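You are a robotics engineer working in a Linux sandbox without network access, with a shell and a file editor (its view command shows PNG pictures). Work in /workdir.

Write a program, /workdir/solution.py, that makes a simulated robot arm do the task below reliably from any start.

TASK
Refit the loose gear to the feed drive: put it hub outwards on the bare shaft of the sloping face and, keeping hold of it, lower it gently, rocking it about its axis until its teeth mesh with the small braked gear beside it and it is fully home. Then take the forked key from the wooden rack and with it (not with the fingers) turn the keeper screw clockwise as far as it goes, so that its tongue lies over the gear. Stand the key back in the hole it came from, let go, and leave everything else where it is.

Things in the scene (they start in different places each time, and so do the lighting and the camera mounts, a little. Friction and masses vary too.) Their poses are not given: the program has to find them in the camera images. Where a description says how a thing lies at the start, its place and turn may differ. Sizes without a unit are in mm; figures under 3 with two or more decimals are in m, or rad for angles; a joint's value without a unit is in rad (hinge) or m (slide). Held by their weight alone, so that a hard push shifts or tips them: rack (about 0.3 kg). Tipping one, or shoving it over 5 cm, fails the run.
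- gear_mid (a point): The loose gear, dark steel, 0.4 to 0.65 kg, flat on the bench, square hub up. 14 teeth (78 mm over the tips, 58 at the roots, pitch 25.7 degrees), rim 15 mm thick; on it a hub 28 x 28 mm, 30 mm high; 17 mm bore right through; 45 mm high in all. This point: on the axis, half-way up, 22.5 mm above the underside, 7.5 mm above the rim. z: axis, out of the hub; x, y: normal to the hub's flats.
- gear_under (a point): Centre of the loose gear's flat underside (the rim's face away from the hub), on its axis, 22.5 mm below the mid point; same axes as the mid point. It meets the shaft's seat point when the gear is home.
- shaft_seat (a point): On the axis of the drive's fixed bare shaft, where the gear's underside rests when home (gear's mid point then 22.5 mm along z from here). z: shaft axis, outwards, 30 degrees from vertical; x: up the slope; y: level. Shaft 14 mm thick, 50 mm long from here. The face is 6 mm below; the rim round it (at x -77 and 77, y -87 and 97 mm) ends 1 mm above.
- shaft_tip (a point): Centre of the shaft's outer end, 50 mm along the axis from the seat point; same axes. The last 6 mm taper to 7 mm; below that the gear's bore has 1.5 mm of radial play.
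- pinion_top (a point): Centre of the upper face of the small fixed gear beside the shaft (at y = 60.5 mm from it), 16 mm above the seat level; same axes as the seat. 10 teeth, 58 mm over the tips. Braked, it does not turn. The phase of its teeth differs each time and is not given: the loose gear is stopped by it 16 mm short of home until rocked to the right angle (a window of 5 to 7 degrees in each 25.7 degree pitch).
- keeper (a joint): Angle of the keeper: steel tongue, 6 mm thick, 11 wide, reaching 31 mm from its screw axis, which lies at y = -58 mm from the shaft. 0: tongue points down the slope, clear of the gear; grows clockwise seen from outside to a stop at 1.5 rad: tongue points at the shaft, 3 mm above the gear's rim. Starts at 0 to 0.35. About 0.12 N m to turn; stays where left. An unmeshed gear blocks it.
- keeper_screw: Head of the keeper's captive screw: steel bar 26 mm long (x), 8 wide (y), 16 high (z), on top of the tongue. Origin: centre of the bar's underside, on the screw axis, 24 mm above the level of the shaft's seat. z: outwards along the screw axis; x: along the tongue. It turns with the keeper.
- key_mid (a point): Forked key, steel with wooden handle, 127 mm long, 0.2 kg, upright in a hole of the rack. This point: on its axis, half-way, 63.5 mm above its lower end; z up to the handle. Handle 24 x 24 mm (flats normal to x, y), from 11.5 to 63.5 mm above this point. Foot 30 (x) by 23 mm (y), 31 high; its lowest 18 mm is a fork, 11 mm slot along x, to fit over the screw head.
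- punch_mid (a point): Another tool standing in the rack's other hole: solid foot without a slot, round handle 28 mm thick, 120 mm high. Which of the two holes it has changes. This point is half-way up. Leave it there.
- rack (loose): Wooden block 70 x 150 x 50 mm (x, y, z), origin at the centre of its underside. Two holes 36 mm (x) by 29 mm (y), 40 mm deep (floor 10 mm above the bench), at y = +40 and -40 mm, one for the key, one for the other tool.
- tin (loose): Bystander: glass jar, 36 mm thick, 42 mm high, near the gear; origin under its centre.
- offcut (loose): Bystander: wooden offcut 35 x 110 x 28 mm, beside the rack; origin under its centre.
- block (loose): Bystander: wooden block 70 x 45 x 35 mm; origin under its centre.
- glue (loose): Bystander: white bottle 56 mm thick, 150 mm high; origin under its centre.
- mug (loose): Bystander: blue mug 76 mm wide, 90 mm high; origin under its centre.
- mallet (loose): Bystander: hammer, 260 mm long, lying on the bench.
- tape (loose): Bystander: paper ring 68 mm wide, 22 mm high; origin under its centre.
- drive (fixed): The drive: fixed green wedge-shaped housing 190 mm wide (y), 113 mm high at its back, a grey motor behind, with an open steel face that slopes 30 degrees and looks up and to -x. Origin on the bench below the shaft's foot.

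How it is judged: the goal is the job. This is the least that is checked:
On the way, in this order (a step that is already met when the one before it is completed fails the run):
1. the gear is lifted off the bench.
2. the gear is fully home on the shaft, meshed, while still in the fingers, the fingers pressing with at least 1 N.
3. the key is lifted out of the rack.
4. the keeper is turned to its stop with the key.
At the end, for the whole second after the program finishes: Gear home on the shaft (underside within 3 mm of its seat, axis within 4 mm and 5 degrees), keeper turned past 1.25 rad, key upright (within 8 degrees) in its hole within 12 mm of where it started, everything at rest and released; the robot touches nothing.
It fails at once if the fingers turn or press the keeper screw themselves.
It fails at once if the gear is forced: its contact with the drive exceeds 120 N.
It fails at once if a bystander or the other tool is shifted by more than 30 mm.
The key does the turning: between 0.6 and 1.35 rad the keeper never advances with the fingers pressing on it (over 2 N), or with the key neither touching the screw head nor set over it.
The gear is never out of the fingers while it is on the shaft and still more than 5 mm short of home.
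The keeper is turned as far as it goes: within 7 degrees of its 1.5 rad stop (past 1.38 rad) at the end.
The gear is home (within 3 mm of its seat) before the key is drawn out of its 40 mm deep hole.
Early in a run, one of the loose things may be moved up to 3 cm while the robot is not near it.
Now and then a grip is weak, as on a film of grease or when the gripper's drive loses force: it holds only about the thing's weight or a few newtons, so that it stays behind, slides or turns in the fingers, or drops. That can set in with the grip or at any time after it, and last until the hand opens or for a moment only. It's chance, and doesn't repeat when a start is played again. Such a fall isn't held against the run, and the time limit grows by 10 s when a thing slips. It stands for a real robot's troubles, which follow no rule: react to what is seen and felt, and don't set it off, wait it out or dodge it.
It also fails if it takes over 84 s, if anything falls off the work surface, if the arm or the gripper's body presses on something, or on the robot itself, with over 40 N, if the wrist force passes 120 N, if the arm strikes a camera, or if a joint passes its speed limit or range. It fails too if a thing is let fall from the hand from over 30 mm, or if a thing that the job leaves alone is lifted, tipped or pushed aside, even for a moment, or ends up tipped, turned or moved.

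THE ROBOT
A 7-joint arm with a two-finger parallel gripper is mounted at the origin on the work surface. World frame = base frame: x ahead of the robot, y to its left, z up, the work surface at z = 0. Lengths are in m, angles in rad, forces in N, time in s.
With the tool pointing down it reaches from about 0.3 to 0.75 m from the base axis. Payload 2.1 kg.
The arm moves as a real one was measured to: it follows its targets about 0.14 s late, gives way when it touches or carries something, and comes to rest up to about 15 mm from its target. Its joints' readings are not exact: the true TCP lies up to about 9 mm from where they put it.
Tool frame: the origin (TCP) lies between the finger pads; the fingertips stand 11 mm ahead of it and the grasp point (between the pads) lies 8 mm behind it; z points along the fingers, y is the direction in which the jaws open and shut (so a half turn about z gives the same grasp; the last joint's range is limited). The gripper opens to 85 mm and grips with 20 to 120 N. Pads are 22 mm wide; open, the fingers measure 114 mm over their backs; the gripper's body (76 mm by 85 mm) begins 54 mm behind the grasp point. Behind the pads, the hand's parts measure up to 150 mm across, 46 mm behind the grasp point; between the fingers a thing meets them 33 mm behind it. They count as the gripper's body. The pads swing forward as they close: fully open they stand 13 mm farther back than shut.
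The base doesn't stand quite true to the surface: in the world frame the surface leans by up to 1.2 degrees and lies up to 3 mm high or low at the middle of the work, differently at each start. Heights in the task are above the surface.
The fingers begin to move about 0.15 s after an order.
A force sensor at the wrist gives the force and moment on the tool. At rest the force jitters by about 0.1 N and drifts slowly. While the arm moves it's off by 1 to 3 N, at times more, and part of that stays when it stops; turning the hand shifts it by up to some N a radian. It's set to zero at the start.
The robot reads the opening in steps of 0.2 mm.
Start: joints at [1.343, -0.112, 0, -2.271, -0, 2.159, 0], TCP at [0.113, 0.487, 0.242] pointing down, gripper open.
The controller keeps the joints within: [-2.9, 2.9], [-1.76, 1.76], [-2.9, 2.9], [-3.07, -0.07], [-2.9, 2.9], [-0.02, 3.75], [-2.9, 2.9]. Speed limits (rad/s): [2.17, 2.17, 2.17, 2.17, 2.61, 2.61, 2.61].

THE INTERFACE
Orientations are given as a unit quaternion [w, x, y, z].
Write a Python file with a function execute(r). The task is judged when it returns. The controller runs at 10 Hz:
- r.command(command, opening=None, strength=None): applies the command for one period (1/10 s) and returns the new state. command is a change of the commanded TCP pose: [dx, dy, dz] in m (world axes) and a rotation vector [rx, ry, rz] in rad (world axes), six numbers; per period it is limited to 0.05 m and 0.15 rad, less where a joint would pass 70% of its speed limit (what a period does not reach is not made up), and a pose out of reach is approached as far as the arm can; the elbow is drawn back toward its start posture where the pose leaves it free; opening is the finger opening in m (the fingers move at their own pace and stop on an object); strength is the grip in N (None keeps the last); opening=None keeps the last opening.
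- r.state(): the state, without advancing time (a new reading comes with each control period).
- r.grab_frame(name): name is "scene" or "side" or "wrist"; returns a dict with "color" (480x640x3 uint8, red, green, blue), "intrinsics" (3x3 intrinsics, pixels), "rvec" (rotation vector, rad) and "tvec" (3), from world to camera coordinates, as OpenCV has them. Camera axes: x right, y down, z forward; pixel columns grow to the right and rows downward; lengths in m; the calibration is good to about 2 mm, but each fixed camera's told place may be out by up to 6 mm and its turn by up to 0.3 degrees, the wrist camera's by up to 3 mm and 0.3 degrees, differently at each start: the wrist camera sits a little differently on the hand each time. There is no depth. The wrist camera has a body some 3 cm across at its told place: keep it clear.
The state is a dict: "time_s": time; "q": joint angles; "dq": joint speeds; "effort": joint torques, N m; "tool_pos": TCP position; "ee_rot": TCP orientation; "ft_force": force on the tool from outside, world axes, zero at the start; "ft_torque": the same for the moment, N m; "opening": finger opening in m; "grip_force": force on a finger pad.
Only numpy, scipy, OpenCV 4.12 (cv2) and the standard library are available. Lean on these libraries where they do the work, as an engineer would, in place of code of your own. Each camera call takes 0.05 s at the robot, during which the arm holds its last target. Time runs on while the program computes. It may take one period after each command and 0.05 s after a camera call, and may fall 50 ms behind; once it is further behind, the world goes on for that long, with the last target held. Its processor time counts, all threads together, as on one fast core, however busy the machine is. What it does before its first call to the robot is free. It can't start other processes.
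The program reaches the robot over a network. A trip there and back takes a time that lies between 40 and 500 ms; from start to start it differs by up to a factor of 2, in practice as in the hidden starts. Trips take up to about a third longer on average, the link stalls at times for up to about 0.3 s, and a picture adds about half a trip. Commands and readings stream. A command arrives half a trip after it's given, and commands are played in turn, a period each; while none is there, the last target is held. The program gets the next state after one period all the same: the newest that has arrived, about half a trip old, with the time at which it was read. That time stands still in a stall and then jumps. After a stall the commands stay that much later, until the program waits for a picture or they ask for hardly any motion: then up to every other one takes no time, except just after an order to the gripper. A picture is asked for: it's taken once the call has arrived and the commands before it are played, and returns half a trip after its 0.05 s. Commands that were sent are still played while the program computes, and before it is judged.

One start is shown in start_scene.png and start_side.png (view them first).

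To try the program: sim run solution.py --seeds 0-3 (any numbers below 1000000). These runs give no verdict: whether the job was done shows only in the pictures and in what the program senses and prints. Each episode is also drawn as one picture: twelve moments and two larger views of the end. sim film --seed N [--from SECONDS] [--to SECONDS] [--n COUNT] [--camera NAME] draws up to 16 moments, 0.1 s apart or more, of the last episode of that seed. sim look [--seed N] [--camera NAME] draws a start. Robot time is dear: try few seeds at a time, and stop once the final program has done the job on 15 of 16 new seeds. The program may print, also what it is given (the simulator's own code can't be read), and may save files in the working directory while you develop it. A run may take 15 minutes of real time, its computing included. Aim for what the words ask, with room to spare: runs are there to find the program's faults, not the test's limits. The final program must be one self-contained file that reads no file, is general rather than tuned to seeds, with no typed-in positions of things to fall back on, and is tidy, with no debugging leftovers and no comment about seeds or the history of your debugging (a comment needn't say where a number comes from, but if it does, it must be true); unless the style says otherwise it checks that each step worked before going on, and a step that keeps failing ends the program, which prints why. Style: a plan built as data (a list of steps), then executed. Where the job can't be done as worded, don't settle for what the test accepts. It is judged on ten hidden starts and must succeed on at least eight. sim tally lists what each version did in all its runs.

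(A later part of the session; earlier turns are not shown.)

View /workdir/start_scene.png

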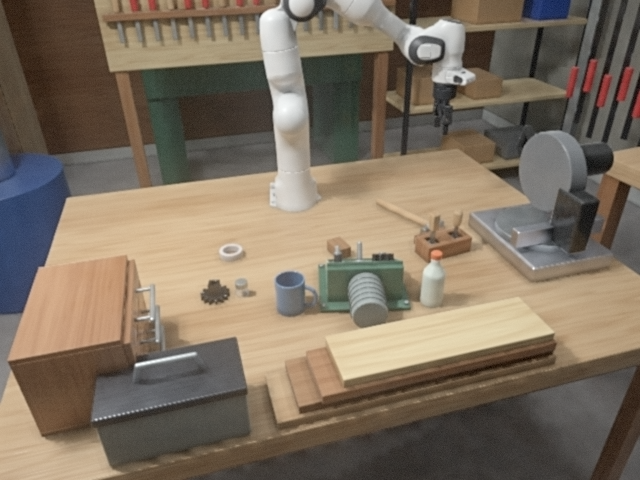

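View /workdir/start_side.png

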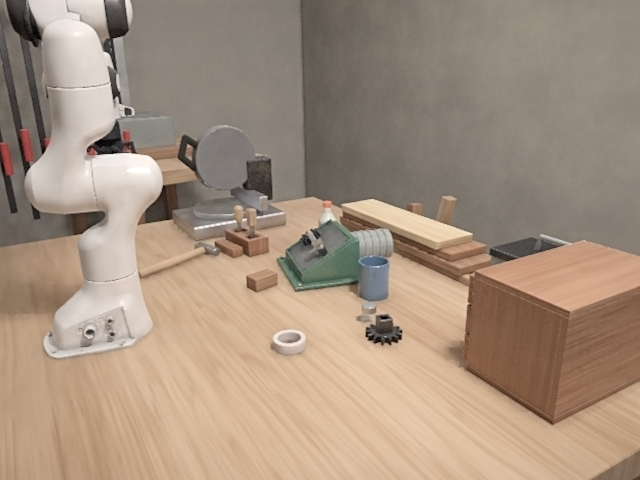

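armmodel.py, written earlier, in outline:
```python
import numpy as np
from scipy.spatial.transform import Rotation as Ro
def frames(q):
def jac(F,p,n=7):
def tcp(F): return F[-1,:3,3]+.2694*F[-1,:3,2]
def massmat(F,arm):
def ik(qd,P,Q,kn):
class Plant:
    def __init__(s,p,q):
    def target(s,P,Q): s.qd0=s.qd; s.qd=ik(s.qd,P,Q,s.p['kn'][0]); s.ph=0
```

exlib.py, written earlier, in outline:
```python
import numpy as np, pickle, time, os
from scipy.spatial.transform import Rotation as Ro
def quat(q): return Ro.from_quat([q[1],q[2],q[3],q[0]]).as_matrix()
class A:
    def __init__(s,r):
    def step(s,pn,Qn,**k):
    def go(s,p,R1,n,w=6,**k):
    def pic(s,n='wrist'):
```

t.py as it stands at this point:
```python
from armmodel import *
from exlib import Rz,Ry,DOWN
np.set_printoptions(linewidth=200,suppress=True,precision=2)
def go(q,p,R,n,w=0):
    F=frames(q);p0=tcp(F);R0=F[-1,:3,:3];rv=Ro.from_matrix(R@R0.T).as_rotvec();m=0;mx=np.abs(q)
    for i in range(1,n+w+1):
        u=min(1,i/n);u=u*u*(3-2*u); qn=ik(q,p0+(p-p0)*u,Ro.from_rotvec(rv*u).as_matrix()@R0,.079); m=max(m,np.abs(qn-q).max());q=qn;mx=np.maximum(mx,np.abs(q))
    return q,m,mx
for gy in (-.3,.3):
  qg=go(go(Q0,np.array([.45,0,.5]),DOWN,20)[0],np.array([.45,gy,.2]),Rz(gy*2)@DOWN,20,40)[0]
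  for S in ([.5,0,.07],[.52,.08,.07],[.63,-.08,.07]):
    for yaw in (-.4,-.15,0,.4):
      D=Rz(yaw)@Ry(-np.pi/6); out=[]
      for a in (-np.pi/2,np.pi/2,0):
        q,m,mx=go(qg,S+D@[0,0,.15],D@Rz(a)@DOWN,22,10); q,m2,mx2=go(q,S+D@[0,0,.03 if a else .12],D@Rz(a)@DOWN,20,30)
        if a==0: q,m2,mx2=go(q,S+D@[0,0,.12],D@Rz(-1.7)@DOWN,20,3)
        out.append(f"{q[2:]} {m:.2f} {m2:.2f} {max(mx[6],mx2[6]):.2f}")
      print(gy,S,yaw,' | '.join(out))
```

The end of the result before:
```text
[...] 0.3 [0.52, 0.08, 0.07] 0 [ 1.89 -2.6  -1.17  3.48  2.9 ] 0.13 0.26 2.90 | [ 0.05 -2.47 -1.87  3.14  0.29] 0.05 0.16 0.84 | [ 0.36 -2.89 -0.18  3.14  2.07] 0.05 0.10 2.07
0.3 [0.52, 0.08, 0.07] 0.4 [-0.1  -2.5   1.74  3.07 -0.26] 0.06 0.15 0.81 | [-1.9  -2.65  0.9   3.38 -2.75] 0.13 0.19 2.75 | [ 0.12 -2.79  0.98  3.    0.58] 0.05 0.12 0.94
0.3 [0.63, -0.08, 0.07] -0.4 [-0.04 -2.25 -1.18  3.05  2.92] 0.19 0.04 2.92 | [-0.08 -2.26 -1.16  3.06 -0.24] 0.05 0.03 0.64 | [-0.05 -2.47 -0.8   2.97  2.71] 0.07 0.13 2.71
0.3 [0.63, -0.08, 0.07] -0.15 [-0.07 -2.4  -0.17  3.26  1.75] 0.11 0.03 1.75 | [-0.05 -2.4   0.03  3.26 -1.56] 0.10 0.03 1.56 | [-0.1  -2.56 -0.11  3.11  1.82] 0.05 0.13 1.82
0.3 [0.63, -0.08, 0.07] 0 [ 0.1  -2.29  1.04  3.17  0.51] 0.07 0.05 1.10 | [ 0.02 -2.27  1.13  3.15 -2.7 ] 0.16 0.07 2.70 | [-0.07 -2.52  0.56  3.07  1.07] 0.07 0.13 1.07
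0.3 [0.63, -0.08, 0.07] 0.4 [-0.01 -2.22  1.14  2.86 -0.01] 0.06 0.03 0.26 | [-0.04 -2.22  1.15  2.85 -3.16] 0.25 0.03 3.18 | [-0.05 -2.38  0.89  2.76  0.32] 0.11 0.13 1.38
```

```bash
cd /workdir; cat > ctl.py <<'E'
import os; os.environ['OMP_NUM_THREADS']='1'; os.environ['OPENBLAS_NUM_THREADS']='1'
from armmodel import *
from exlib import Rz,Ry,DOWN,quat
import pickle
from multiprocessing import Pool
PF=pickle.load(open('arm.pkl','rb'))
class Mock:
    def __init__(s,rng,q):
        p={k:v*(1+.1*rng.standard_normal(len(v))) for k,v in PF.items()}; s.pl=Plant(p,q); F=frames(q); s.P=tcp(F); s.Q=F[-1,:3,:3]; s.h=[q]*80; s.d=int(rng.uniform(.1,.24)/.005)
    def command(s,c):
        s.P=s.P+c[:3]; s.Q=Ro.from_rotvec(c[3:]).as_matrix()@s.Q; s.pl.target(s.P,s.Q)
        for i in range(20): s.pl.step(); s.h.append(s.pl.q)
        return s.h[-1-s.d]
KX=np.array([400]*3+[15]*3.__int__() if 0 else [400,400,400,15,15,15.]); KQ=np.array([40,30,50,25,35,25,10.]); FR=np.array([.7,1.5,.9,.9,1.1,.45,.4])
class Arm:
    def __init__(s,r,q,o):
        s.r=r;s.q=q;s.qm=q;F=frames(q);s.p=tcp(F);s.R=F[-1,:3,:3];s.sp=s.p;s.sR=s.R;s.trim=np.zeros(6);s.drag=np.zeros(7);s.o=o;s.hist=[s.trim]*8;s.load=0
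    def meas(s): F=frames(s.qm); return tcp(F),F[-1,:3,:3]
    def tick(s,p,R,mask=None):
        o=s.o; dt=np.zeros(6)
        if mask is not None:
            pm,Rm=s.meas(); e=np.r_[p-pm,Ro.from_matrix(R@Rm.T).as_rotvec()]
            dt=o['g']*(e-(s.trim-s.hist[-o['D']])); dt[:3]=mask@dt[:3]
        s.trim=s.trim+dt; s.hist.append(s.trim)
        q=ik(s.q,p,R,.079); F=frames(q); J=jac(F,tcp(F)); Jf=jac(F,F[-1,:3,3]+.107*F[-1,:3,2])
        dq=q-s.q+J.T@np.linalg.solve(J@J.T+1e-3*np.eye(6),dt); s.q=q; s.p=p; s.R=R
        s.drag=np.clip(s.drag+dq/o['eps'],-1,1)
        off=s.trim+J@np.linalg.solve(Jf.T@(KX[:,None]*Jf)+np.diag(KQ),o['k']*FR*s.drag+J[2]*(s.load+2))
        P=p+off[:3];Q=Ro.from_rotvec(off[3:]).as_matrix()@R
        s.qm=s.r.command(np.r_[P-s.sp,Ro.from_matrix(Q@s.sR.T).as_rotvec()]); s.sp=P;s.sR=Q
    def move(s,p,R,n):
        p0,R0=s.p,s.R;rv=Ro.from_matrix(R@R0.T).as_rotvec()
        for i in range(1,n+1):
            u=i/n;u=u*u*(3-2*u); s.tick(p0+(p-p0)*u,Ro.from_rotvec(rv*u).as_matrix()@R0)
def trial(a):
    seed,o=a; rng=np.random.default_rng(seed); q=Q0
    p0=np.array([.45,rng.choice([-.3,.3]),.2])
    for i in range(1,41): u=min(1,i/20); q=ik(q,tcp(frames(Q0))*(1-u)+u*p0,Rz(1.34*(1-u))@DOWN,.079)
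    m=Mock(rng,q);A=Arm(m,q,o); w=rng.choice([2,5]); m.pl.F[2]=-w; A.load=w*rng.uniform(.9,1.1)
    if seed%3: D=Rz(rng.uniform(-.4,.4))@Ry(-np.pi/6); S=np.array([rng.uniform(.54,.63),rng.uniform(-.08,.08),.07])+D[:,2]*(.1 if w>3 else .16)
    else: D=Rz(rng.uniform(-.4,.4)); S=np.array([rng.uniform(.38,.55),rng.uniform(-.3,.3),.13])
    R=D@DOWN; z=D[:,2]; out=[]
    def err():
        F=frames(m.pl.q); e=D.T@(tcp(F)-S); return [np.hypot(*e[:2])*1e3,np.degrees(Ro.from_matrix(R@F[-1,:3,:3].T).magnitude())]
    A.move(S+D@[.04,0,.07],R,20)
    for i in range(4): A.tick(A.p,R)
    for i in range(2): A.tick(A.p,R,np.eye(3))
    A.move(S+z*.03,R,8); L=np.eye(3)-np.outer(z,z)
    for i in range(16):
        A.tick(A.p-z*.003,R,L if i>=3 else None)
        if i in (2,6,10,15): out+=err()
    for i in range(10): A.tick(A.p,R,L)
    return out+err()
if __name__=='__main__':
    np.set_printoptions(linewidth=200,suppress=True,precision=1); pool=Pool(4)
    for o in [dict(k=k,eps=e,g=g,D=D) for k,e,g,D in [(0,1,0,4),(0,1,.4,4),(1,.001,0,4),(1,.001,.4,4),(1,.001,.2,4),(.8,.001,.4,4),(.8,.003,.4,4),(.6,.001,.4,4),(.8,.001,.7,5),(.8,.0004,.3,4)]]:
        r=np.array(pool.map(trial,[(s,o) for s in range(48)])); print(o,np.median(r,0),np.percentile(r,92,0))
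E
time python3 ctl.py
```

```text
  File "/workdir/ctl.py", line 14
    KX=np.array([400]*3+[15]*3.__int__() if 0 else [400,400,400,15,15,15.]); KQ=np.array([40,30,50,25,35,25,10.]); FR=np.array([.7,1.5,.9,.9,1.1,.45,.4])
                              ^
SyntaxError: invalid decimal literal

real	0m0.071s
user	0m0.040s
sys	0m0.016s
```

```bash
cd /workdir; sed -i 's/^KX=.*KQ=/KX=np.array([400,400,400,15,15,15.]); KQ=/' ctl.py; time python3 ctl.py
```

```text
{'k': 0, 'eps': 1, 'g': 0, 'D': 4} [3.1 0.7 2.9 0.7 3.8 0.7 3.7 0.7 2.9 0.6] [6.2 1.2 7.3 1.1 7.9 1.1 8.4 1.1 7.  1. ]
{'k': 0, 'eps': 1, 'g': 0.4, 'D': 4} [4.6 0.7 4.2 0.4 2.4 0.2 0.8 0.2 1.  0.2] [7.1 1.3 6.5 0.6 4.3 0.5 4.1 0.3 2.2 0.4]
{'k': 1, 'eps': 0.001, 'g': 0, 'D': 4} [1.9 0.4 1.5 0.4 1.4 0.4 1.4 0.4 1.5 0.3] [3.5 0.6 3.3 0.6 3.4 0.6 3.8 0.6 3.6 0.7]
{'k': 1, 'eps': 0.001, 'g': 0.4, 'D': 4} [1.1 0.2 0.9 0.1 0.5 0.1 0.3 0.1 0.7 0.1] [2.8 0.5 2.  0.2 2.3 0.2 2.1 0.2 1.8 0.4]
{'k': 1, 'eps': 0.001, 'g': 0.2, 'D': 4} [1.2 0.3 1.1 0.2 0.6 0.1 0.4 0.1 0.7 0.1] [2.8 0.5 1.8 0.4 2.  0.2 2.2 0.3 1.2 0.3]
{'k': 0.8, 'eps': 0.001, 'g': 0.4, 'D': 4} [1.7 0.3 1.6 0.2 0.8 0.1 0.3 0.1 0.7 0.1] [3.6 0.6 2.6 0.3 2.2 0.2 1.9 0.2 1.8 0.3]
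{'k': 0.8, 'eps': 0.003, 'g': 0.4, 'D': 4} [1.8 0.3 1.5 0.2 0.7 0.1 0.2 0.1 0.6 0.1] [3.8 0.6 2.5 0.4 1.9 0.2 1.4 0.2 1.1 0.2]
{'k': 0.6, 'eps': 0.001, 'g': 0.4, 'D': 4} [2.5 0.4 1.9 0.2 1.3 0.1 0.6 0.1 0.6 0.1] [4.6 0.8 3.2 0.5 3.1 0.3 1.6 0.3 1.7 0.3]
{'k': 0.8, 'eps': 0.001, 'g': 0.7, 'D': 5} [2.1 0.3 1.2 0.2 0.9 0.1 0.6 0.1 0.9 0.2] [4.2 0.7 2.2 0.3 2.4 0.2 2.  0.3 1.7 0.3]
{'k': 0.8, 'eps': 0.0004, 'g': 0.3, 'D': 4} [1.5 0.3 1.5 0.2 0.9 0.1 0.4 0.1 0.8 0.1] [3.4 0.6 2.4 0.3 2.4 0.2 1.9 0.2 1.9 0.3]

real	0m53.526s
user	3m20.629s
sys	0m0.311s
```

```bash
cd /workdir; python3 -c "
import pickle,cv2,numpy as np
fr,log=pickle.load(open('data/close1.pkl','rb'))
im=[f['color'][...,::-1] for n,f,s in fr]
def z(i,x,y,w=213,h=160,g=1): return cv2.resize((255*(im[i][y:y+h,x:x+w]/255.)**g).astype('u1'),(640,480),interpolation=cv2.INTER_CUBIC)
cv2.imwrite('m.png',np.vstack([np.hstack([z(4,260,130),z(4,427,130),z(4,270,20)]),np.hstack([z(13,260,0),z(8,250,190,g=.6),z(13,250,220,260,195,g=.6)]),np.hstack([z(18,250,180),z(17,250,200),z(15,260,230,266,200)])]))"
```

View /workdir/m.png

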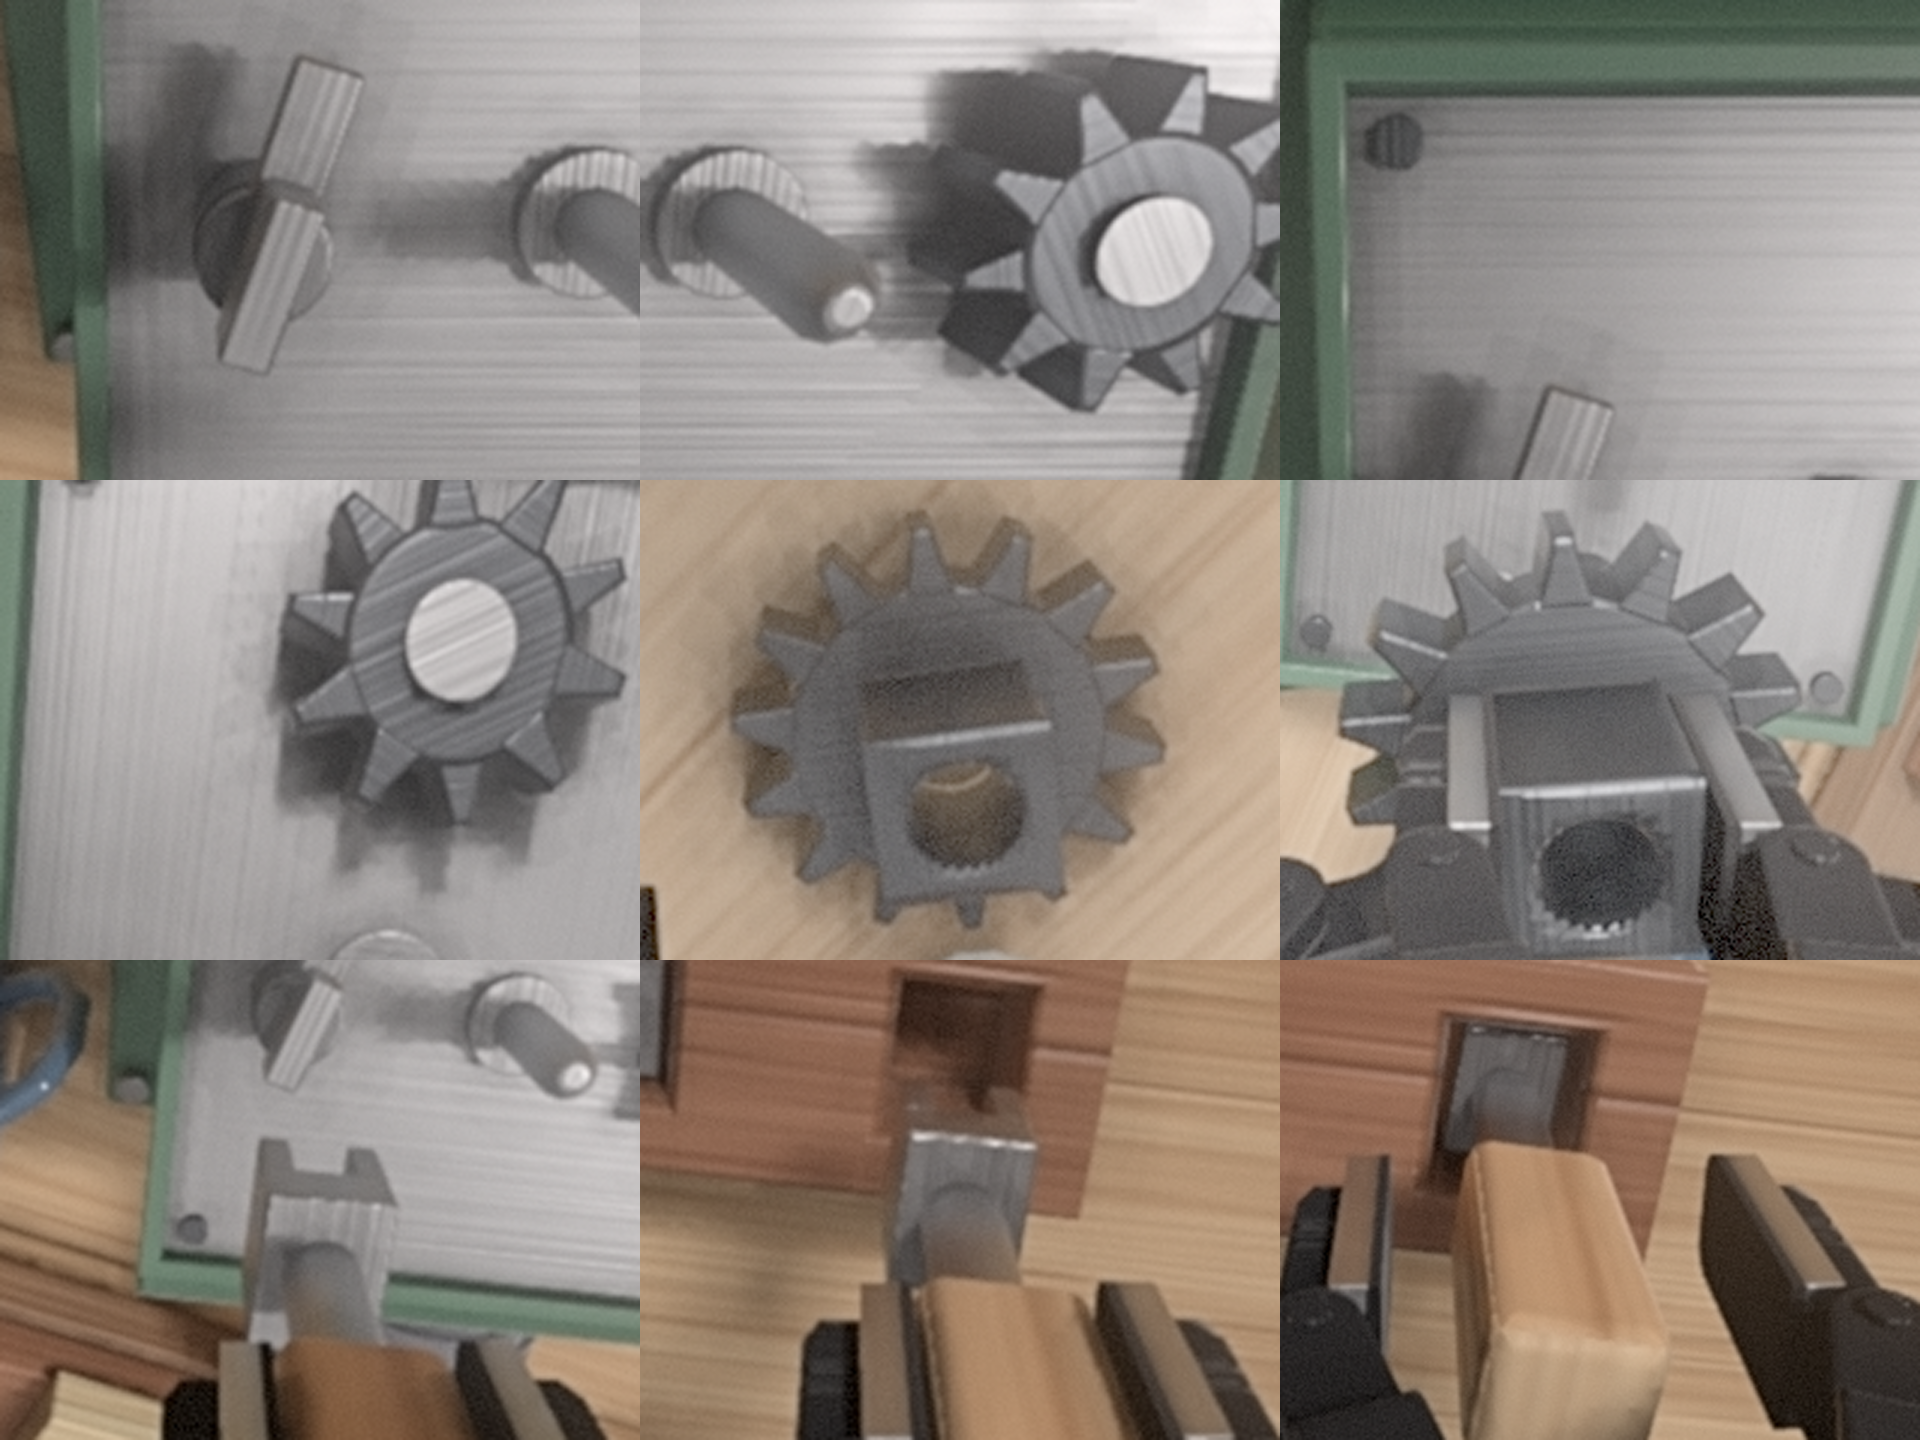

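```bash
cd /workdir; cat > t.py <<'E'
import pickle,numpy as np,cv2
from scipy.optimize import least_squares
from exlib import *
np.set_printoptions(linewidth=200,suppress=True,precision=1)
fr,log=pickle.load(open('data/close1.pkl','rb'))
D=Rz(np.radians(19.1))@Ry(-np.pi/6); S=np.array([.578,-.092,.07])
def proj(f,P): return cv2.projectPoints(np.array(P,float).reshape(-1,3),np.array(f['rvec']),np.array(f['tvec']),f['intrinsics'],None)[0].reshape(-1,2)
# hand picked: tip, cap, screws(-x-y,-x+y,+x-y,+x+y)
obs={3:[(364,196),(454,187),(237,76),(494,77),(247,272),(470,272)],4:[(496,233),(598,213),(308,67),None,(310,315),(592,316)],
5:[(360,198),(353,289),(483,28),(452,310),(224,28),(246,312)],6:[(385,181),(397,48),(248,270),None,(450,294),(521,19)],18:[(441,218),(512,217),(334,98),(556,125),(313,270),(508,290)],19:[(447,277),(521,269),(327,141),(570,169),(307,323),(517,341)]}
for k in range(6):
    def res(p): return np.concatenate([proj(fr[i][1],S+D@p*1e-3)[0]-o[k] for i,o in obs.items() if o[k]])
    r=least_squares(res,np.zeros(3)); print(k,r.x,r.fun)
E
python3 t.py
```

```text
0 [ 1.3  2.7 61.4] [ 0.5 -0.2  0.1 -0.5  1.4 -4.5  3.2 -1.2  1.4 -0.2  1.8 -0.2]
1 [ 0.8 62.6 31.8] [ 1.  -0.9 -0.4  0.8  1.1 -2.8  2.7  0.2  0.6 -1.1  1.9 -1. ]
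2 [-66.4 -74.7   6.7] [ 1.2 -1.   1.3  0.3  0.1 -5.4  3.2 -1.5  1.  -0.6  2.5 -1.3]
3 [-64.9  88.7  10. ] [ 1.7 -0.1  0.4 -3.1  1.2  0.5 -0.1  0.6]
4 [ 67.7 -75.    7.9] [ 1.3 -0.6  1.1  0.4 -0.2 -4.1  2.8 -0.8  1.8 -0.9  1.3 -2.4]
5 [67.1 87.7  9. ] [ 0.7 -0.7  0.4 -0.1  0.6 -3.7  2.5  0.3  1.7 -0.5  0.9 -0.8]
```

```bash
cd /workdir; mkdir -p src; cat > src/a_base.py <<'E'
"""Refit the feed drive's gear, lock it with the keeper and put the key back.

Everything is found with the wrist camera, by fitting edge models of the parts to its pictures.
Poses are 4x4 matrices in metres; the parts' models are written in millimetres.
"""
from collections import namedtuple

import cv2
import numpy as np
from scipy.spatial.transform import Rotation

cv2.setNumThreads(1)
MM = 1e-3
DEG = np.pi / 180
inv = np.linalg.inv


class StepFailed(Exception):
    """A step did not work. `redo` names the step to go back to; by default it is the same one."""

    def __init__(self, why, redo=None):
        super().__init__(why)
        self.redo = redo


# ---------------------------------------------------------------- geometry

def rot(vector):
    return cv2.Rodrigues(np.asarray(vector, float))[0]


def rotvec(matrix):
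    return Rotation.from_matrix(matrix).as_rotvec()


def pose(position=(0, 0, 0), rotation=np.eye(3)):
    T = np.eye(4)
    T[:3, :3], T[:3, 3] = rotation, position
    return T


def shift(x=0.0, y=0.0, z=0.0):
    return pose((x, y, z))


def spin(angle):
    return pose(rotation=rot((0, 0, angle)))


def apply(T, points):
    return np.asarray(points) @ T[:3, :3].T + T[:3, 3]


def gap(A, B):
    """The move from pose A to pose B: translation and rotation vector, in world axes."""
    return np.r_[B[:3, 3] - A[:3, 3], rotvec(B[:3, :3] @ A[:3, :3].T)]


def moved(T, step):
    return pose(T[:3, 3] + step[:3], rot(step[3:]) @ T[:3, :3])


def heading(T):
    return np.arctan2(T[1, 0], T[0, 0])


def lean(T):
    """Angle between the z axis of a pose and that of the frame it is given in."""
    return np.arccos(np.clip(T[2, 2], -1, 1))


def wrap(angle, period=2 * np.pi):
    return (angle + period / 2) % period - period / 2


FLIP = pose(rotation=np.diag([1.0, -1.0, -1.0]))    # the hand, pointing down a frame's z axis
SLOPE = pose(rotation=rot((0, -30 * DEG, 0)))


E
cat > src/b_vision.py <<'E'
# ---------------------------------------------------------------- edge models and their fitting

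def rectangle(x0, x1, y0, y1):
    return np.array([(x0, y0), (x1, y0), (x1, y1), (x0, y1)], float)


def circle(radius, x=0.0, y=0.0, corners=20):
    angle = np.arange(corners) * 2 * np.pi / corners
    return np.c_[x + radius * np.cos(angle), y + radius * np.sin(angle)]


def at_height(outline, z):
    return np.c_[outline, np.full(len(outline), z)]


class Model:
    """Points along the edges of a part, and the convex solids that can hide them."""

    def __init__(self, spacing):
        self.spacing = spacing
        self.points, self.tangents, self.solids = np.zeros((0, 3)), np.zeros((0, 3)), []

    def line(self, a, b, margin=1.0):
        a, b = np.asarray(a, float), np.asarray(b, float)
        length = np.linalg.norm(b - a)
        count = max(1, round((length - 2 * margin) / self.spacing))
        along = margin + (np.arange(count) + 0.5) / count * (length - 2 * margin)
        tangent = (b - a) / length
        self.points = np.vstack([self.points, (a + along[:, None] * tangent) * MM])
        self.tangents = np.vstack([self.tangents, np.tile(tangent, (count, 1))])

    def loop(self, outline, z, margin=1.0):
        corners = at_height(outline, z)
        for a, b in zip(corners, np.roll(corners, -1, 0)):
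            self.line(a, b, margin)

    def solid(self, outline, z0, z1):
        """A prism over a convex, anticlockwise outline."""
        side = np.roll(outline, -1, 0) - outline
        normals = np.c_[side[:, 1], -side[:, 0]] / np.linalg.norm(side, axis=1)[:, None]
        offsets = np.r_[(normals * outline).sum(1), z1, -z0] * MM
        self.solids.append((np.vstack([at_height(normals, 0), (0, 0, 1), (0, 0, -1)]), offsets))

    def block(self, outline, z0, z1, margin=1.0):
        """A solid prism with all its edges."""
        self.solid(outline, z0, z1)
        self.loop(outline, z0, margin)
        self.loop(outline, z1, margin)
        for corner in outline:
            self.line((*corner, z0), (*corner, z1), margin)

    def seen_from(self, eye):
        seen = np.ones(len(self.points), bool)
        for normals, offsets in self.solids:
            outside = self.points @ normals.T - offsets + 0.15 * MM
            rate = (eye - self.points) @ normals.T + 1e-12
            crossing = -outside / rate
            enters = np.where(rate < 0, crossing, 0).max(1).clip(0)
            seen &= enters >= np.where(rate > 0, crossing, 1).min(1)
        return seen


def sample(image, pixels):
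    pixels = pixels.astype(np.float32)
    return cv2.remap(image, pixels, None, cv2.INTER_LINEAR, borderMode=cv2.BORDER_REPLICATE)


def edge_maps(features, blur, full):
    """How strong an edge is at each pixel (0 to 1, half at `full`), for eight edge directions."""
    smooth = cv2.GaussianBlur(features, (0, 0), blur)
    gx, gy = (cv2.Sobel(smooth, -1, *order, scale=1 / 8) for order in ((1, 0), (0, 1)))
    total = np.ones((1, features.shape[2]), np.float32)
    xx, xy, yy = (cv2.transform(product, total) for product in (gx * gx, gx * gy, gy * gy))
    energy = xx + yy + 1e-9
    strength = energy / (energy + full ** 2)
    maps = []
    for angle in np.arange(8) * np.pi / 8:
        c, s = float(np.cos(angle)), float(np.sin(angle))
        share = (c * c * xx + 2 * c * s * xy + s * s * yy) / energy
        share *= share
        maps.append(strength * (share * share - 0.27))      # 0.27: the mean over all directions
    return np.array(maps) / 0.73


def direction_bin(tangents):
    return np.rint(np.arctan2(tangents[..., 0], -tangents[..., 1]) * 8 / np.pi).astype(int) % 8


Fit = namedtuple("Fit", "pose score")


class View:
    """One picture, with the poses of the camera and of the hand that carried it."""

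    def __init__(self, colour, intrinsics, camera, hand):
        self.K, self.camera, self.hand = np.asarray(intrinsics, float), camera, hand
        self.colour = colour.astype(np.float32)
        self.blocked = np.zeros(colour.shape[:2], np.uint8)
        # Brightness, red against green and green against blue: ratios, so that light matters little.
        mix = np.float32([(0.3, 0.4, 0.3), (2, -2, 0), (0, 2, -2)])
        self.features = cv2.transform(cv2.log(cv2.GaussianBlur(self.colour, (0, 0), 0.7) + 20), mix)

    def project(self, points):
        local = (points - self.camera[:3, 3]) @ self.camera[:3, :3] @ self.K.T
        return local[..., :2] / np.maximum(local[..., 2:], 1e-3)

    def on_level(self, pixels, z):
        """The points at height z that these pixels show."""
        pixels = np.atleast_2d(pixels)
        rays = np.c_[pixels, np.ones(len(pixels))] @ inv(self.K).T @ self.camera[:3, :3].T
        return self.camera[:3, 3] + rays * ((z - self.camera[2, 3]) / rays[:, 2:])

    def block_out(self, points):
        """Ignore what lies behind the convex hull of these points."""
        hull = cv2.convexHull(np.rint(self.project(points)).astype(np.int32))
        cv2.fillConvexPoly(self.blocked, hull, 1)

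    def usable(self, pixels):
        height, width = self.blocked.shape
        u, v = np.rint(pixels[..., 0]).astype(int), np.rint(pixels[..., 1]).astype(int)
        inside = (u > 2) & (u < width - 3) & (v > 2) & (v < height - 3)
        return inside & (self.blocked[v.clip(0, height - 1), u.clip(0, width - 1)] == 0)

    def visible_edges(self, model, T):
        seen = model.seen_from(apply(inv(T), self.camera[:3, 3]))
        return model.points[seen], model.tangents[seen]

    def search(self, model, poses, blur=1.5, features=None, keep=1):
        """The best few of many poses that all show much the same sides of the model."""
        poses = np.asarray(poses)
        features = self.features if features is None else features
        points, tangents = self.visible_edges(model, poses[len(poses) // 2])
        stride = 1 + len(points) // 120
        points, tangents = points[::stride], tangents[::stride]
        turns = poses[:, :3, :3].transpose(0, 2, 1)
        world = points @ turns + poses[:, None, :3, 3]
        pixels = self.project(world)
        usable = self.usable(pixels)
        if not usable.any():
            return poses[:1]
        bins = direction_bin(self.project(world + MM * tangents @ turns) - pixels)[usable]
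        pixels = np.rint(pixels[usable]).astype(int)
        low, high = (pixels.min(0) - 5).clip(0), pixels.max(0) + 6
        maps = edge_maps(features[low[1]:high[1], low[0]:high[0]], blur, 0.04 / blur)
        values = np.zeros(usable.shape)
        values[usable] = maps[bins, pixels[:, 1] - low[1], pixels[:, 0] - low[0]]
        scores = values.sum(1) / (usable.sum(1) + 0.3 * (~usable).sum(1))
        return poses[np.argsort(-scores)[:keep]]

    def search_level(self, model, z, headings, features=None, keep=3, cell=2.5 * MM):
        """Likely poses anywhere in the picture for a flat pattern of edges that lies level at height z."""
        height, width = self.blocked.shape
        corners = self.on_level([(0, 0), (width, 0), (0, 0.8 * height), (width, 0.8 * height)], z)[:, :2]
        low, high = corners.min(0), corners.max(0)
        x, y = np.meshgrid(*(np.arange(a, b, cell) for a, b in zip(low, high)))
        pixels = self.project(np.dstack([x, y, np.full_like(x, z)]))
        features = cv2.GaussianBlur(self.features if features is None else features, (0, 0), 0.8)
        maps = edge_maps(sample(features, pixels), 0.7, 0.05) * self.usable(pixels)
        pad = int(np.linalg.norm(model.points[:, :2], axis=1).max() / cell) + 2
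        maps = np.pad(maps.astype(np.float32), ((0, 0), (pad, pad), (pad, pad)))
        scores = np.zeros((len(headings), *x.shape), np.float32)
        for score, angle in zip(scores, headings):
            turn = rot((0, 0, angle)).T
            offsets = np.rint(model.points @ turn / cell).astype(int) + pad
            for (i, j, _), k in zip(offsets, direction_bin(model.tangents @ turn)):
                score += maps[k, j:j + x.shape[0], i:i + x.shape[1]]
        best, found = scores.max(0), []
        for _ in range(keep):
            j, i = np.unravel_index(best.argmax(), best.shape)
            found.append(shift(x[j, i], y[j, i], z) @ spin(headings[scores[:, j, i].argmax()]))
            cv2.circle(best, (int(i), int(j)), 4, -1e3, -1)
        return found

    def match_edges(self, points, tangents, reach, features):
        """For each model point: its pixel, its normal, the offset of the edge found along it, and a weight."""
        pixels = self.project(points)
        along = self.project(points + MM * tangents) - pixels
        along /= np.linalg.norm(along, axis=1)[:, None] + 1e-9
        normals = np.c_[-along[:, 1], along[:, 0]]
        offsets = np.arange(-reach - 1.5, reach + 1.6, 0.5)
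        line = pixels[:, None] + offsets[:, None] * normals[:, None]
        profile = sum(sample(features, line + side * along[:, None]) for side in (-1.2, 0, 1.2)) / 3
        slope = np.linalg.norm(profile[:, 2:] - profile[:, :-2], axis=2)
        before, middle, after, offsets = slope[:, :-2], slope[:, 1:-1], slope[:, 2:], offsets[2:-2]
        strength = np.where((middle >= before) & (middle > after), middle ** 2 / (middle ** 2 + 0.04 ** 2), 0)
        pick = np.arange(len(points)), (strength * np.exp(-(offsets / reach) ** 2)).argmax(1)
        bend = np.minimum(before[pick] - 2 * middle[pick] + after[pick], -1e-6)
        found = offsets[pick[1]] + 0.25 * ((before[pick] - after[pick]) / bend).clip(-1, 1)
        return pixels, normals, found, strength[pick] * self.usable(pixels)

    def fit(self, model, start, spread, reaches=(5, 4, 3, 2, 2), prior=None, features=None):
        """Refine a pose. `spread` (mm and degrees, in the part's axes) says how far it may be from `prior`."""
        features = self.features if features is None else features
        prior = start if prior is None else prior
        stiffness = 1 / (np.asarray(spread) * np.repeat([MM, DEG], 3) + 1e-7) ** 2
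        T = start
        local, tangents = self.visible_edges(model, T)
        for reach in reaches:
            points = apply(T, local)
            pixels, normals, found, weight = self.match_edges(points, tangents @ T[:3, :3].T, reach, features)
            pull = np.stack([((self.project(points + 1e-4 * axis) - pixels) * normals).sum(1) / 1e-4
                             for axis in T[:3, :3].T], 1)
            J = np.c_[pull, np.cross(local, pull)]
            away, step = gap(np.eye(4), inv(prior) @ T), np.zeros(6)
            for _ in range(4):
                w = 0.5 * weight / (1 + ((found - J @ step) / (0.35 * reach)) ** 2)
                step = np.linalg.solve((J.T * w) @ J + np.diag(stiffness), (J.T * w) @ found - stiffness * away)
            T = T @ moved(np.eye(4), step)
        support = weight * np.exp(-0.5 * (found - J @ step) ** 2)
        usable = self.usable(pixels)
        return Fit(T, support.sum() / (usable.sum() + 0.2 * (~usable).sum()))


def best_of(fits):
    return max(fits, key=lambda fit: fit.score)


def around(T, x=(0,), y=(0,), z=(0,), turn=(0,)):
    """A grid of poses round T: offsets in mm along its axes and turns in degrees about its z axis."""
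    offsets = np.stack(np.meshgrid(x, y, z), -1).reshape(-1, 3) * MM
    grid = np.array([T @ spin(angle * DEG) for angle in turn])[None].repeat(len(offsets), 0)
    grid[:, :, :3, 3] += (offsets @ T[:3, :3].T)[:, None]
    return grid.reshape(-1, 4, 4)


def span(limit, step):
    return np.arange(-limit, limit + step / 2, step)


E
cat > dev.py <<'E'
import pickle,glob,os,time
os.environ['OMP_NUM_THREADS']='1'; os.environ['OPENBLAS_NUM_THREADS']='1'
for _f in sorted(glob.glob('src/[a-c]_*.py')): exec(open(_f).read())
np.set_printoptions(linewidth=220,suppress=True,precision=2)
def hand_of(s): return pose(s['tool_pos'],Rotation.from_quat(np.roll(s['ee_rot'],-1)).as_matrix())
def cam_of(f): return inv(pose(np.ravel(f['tvec']),rot(np.ravel(f['rvec']))))
def view(x): n,f,s=x; return View(f['color'],f['intrinsics'],cam_of(f),hand_of(s))
def draw(v,items,scale=2,crop=None,gamma=.8):
    im=(255*(v.colour[...,::-1]/255)**gamma).astype('u1'); im=cv2.resize(im,None,fx=scale,fy=scale,interpolation=cv2.INTER_CUBIC)
    allp=[]
    for (m,T),c in zip(items,[(0,0,255),(255,0,255),(255,255,0),(0,255,255),(0,255,0),(255,0,0)]):
        p,t=v.visible_edges(m,T); px=v.project(apply(T,p)); ok=v.usable(px); allp.append(px[ok])
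        for q in px[ok]: cv2.circle(im,tuple(np.rint(((q+.5)*scale-.5)*8).astype(int).tolist()),8,c,-1,cv2.LINE_AA,3)
    if crop:
        a=np.vstack(allp); c=(a.min(0)+a.max(0))/2*scale if len(a) else np.array([320,240])*scale; im=cv2.getRectSubPix(im,crop,tuple(np.rint(c).astype(float)))
    return im
def tile(ims,n,name='m.png'):
    ims=ims+[ims[0]*0]*(-len(ims)%n); cv2.imwrite(name,np.vstack([np.hstack(ims[i:i+n]) for i in range(0,len(ims),n)]))
def show(T): return np.r_[T[:3,3]*1e3,rotvec(T[:3,:3])/DEG]
E
cat > t.py <<'E'
exec(open('dev.py').read())
from scipy.optimize import least_squares
fr,log=pickle.load(open('data/close1.pkl','rb'))
D0=shift(.578,-.092,.07)@spin(19.1*DEG)@SLOPE@shift(.001,.002,.011)
names='x0 x1 y0 y1 sx sy0 sy1 sz sr capz capr rootr collar'.split()
g0=np.array([-74,74,-84,94,66,-77,86,-3,4,20,9.5,18,12.])
def mk(g,parts):
    x0,x1,y0,y1,sx,sy0,sy1,sz,sr,capz,capr,rootr,col=g
    P=[];Tn=[];G=[]
    def add(p,t,k): P.append(p);Tn.append(t);G.extend([k]*len(p))
    u=np.linspace(.05,.95,24)[:,None]
    c=rectangle(x0,x1,y0,y1)
    for a,b,z in zip(c,np.roll(c,-1,0),parts): add(at_height(a+(b-a)*u,z),np.tile(np.r_[(b-a)/np.linalg.norm(b-a),0],(24,1)),0)
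    def circ(r,x,y,z,n):
        a=np.arange(n)*2*np.pi/n; add(np.c_[x+r*np.cos(a),y+r*np.sin(a),np.full(n,z)],np.c_[-np.sin(a),np.cos(a),0*a],1)
    for x in(-sx,sx):
        for y in(sy0,sy1): circ(sr,x,y,sz,12)
    circ(capr,0,60.5,capz,24);circ(rootr,0,60.5,16,30);circ(3.5,0,0,50,16);circ(col,0,0,0,24)
    return np.vstack(P)*MM,np.vstack(Tn),np.array(G)
ids=[3,4,5,6,13,18,19]; V=[view(fr[i]) for i in ids]
def green(v): 
    f=v.features; return np.dstack([-f[...,1],-f[...,1]*0])
def parts(v):
    e=apply(inv(D0),v.camera[:3,3])*1e3; return [-6 if c else 1 for c in (e[1]>-84,e[0]<74,e[1]<94,e[0]>-74)]
x=np.r_[g0,np.zeros(6*len(V))]; n=len(g0)
for reach in (8,6,5,4,3,2,2,2):
    obs=[]
    for k,v in enumerate(V):
        P,Tn,G=mk(x[:n],parts(v)); T=D0@moved(np.eye(4),x[n+6*k:n+6*k+6]*MM)
        a=v.match_edges(apply(T,P),Tn@T[:3,:3].T,reach,v.features); b=v.match_edges(apply(T,P),Tn@T[:3,:3].T,reach,green(v))
        px,nr=a[:2]; f=np.where(G,a[2],b[2]); w=np.where(G,a[3],b[3])*(px[:,1]<(320 if ids[k]<10 else 235 if ids[k]==13 else 320)); obs.append((px+nr*f[:,None],nr,w))
    def res(x):
        r=[]
        for k,v in enumerate(V):
            P,Tn,G=mk(x[:n],parts(v)); T=D0@moved(np.eye(4),x[n+6*k:n+6*k+6]*MM); q,nr,w=obs[k]
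            r.append(((v.project(apply(T,P))-q)*nr).sum(1)*w)
        return np.r_[np.concatenate(r),x[n:]*.03]
    s=least_squares(res,x,loss='soft_l1',f_scale=.4,max_nfev=15); x=s.x
print(dict(zip(names,x[:n].round(2).tolist())),np.median(np.abs(s.fun[s.fun!=0]))); print(x[n:].reshape(-1,6)*[1,1,1,.0573,.0573,.0573])
ims=[]
for k,v in enumerate(V[:6]):
    m=Model(1); m.points,m.tangents,_=mk(x[:n],parts(v)); ims.append(draw(v,[(m,D0@moved(np.eye(4),x[n+6*k:n+6*k+6]*MM))],2,(660,660)))
tile(ims,3)
E
python3 t.py
```

View /workdir/m.png

```text
{'x0': -73.86, 'x1': 74.46, 'y0': -85.06, 'y1': 96.12, 'sx': 66.56, 'sy0': -77.08, 'sy1': 86.52, 'sz': -4.32, 'sr': 4.33, 'capz': 18.77, 'capr': 8.98, 'rootr': 17.75, 'collar': 12.87} 0.22747638562439418
[[ 0.16 -0.51  2.7  -0.34  0.23 -0.15]
 [-0.5  -0.21  2.48 -0.14  0.84  0.08]
 [ 0.59  1.84  2.76  0.11  0.67 -0.18]
 [-2.26 -0.15  2.74 -0.59  0.51 -0.15]
 [-2.04 -0.29  2.56 -0.41  0.6  -0.01]
 [ 0.33 -0.83  2.73 -0.43  0.5  -0.09]
 [ 0.07 -0.68  2.4   0.04  0.33 -0.04]]
```

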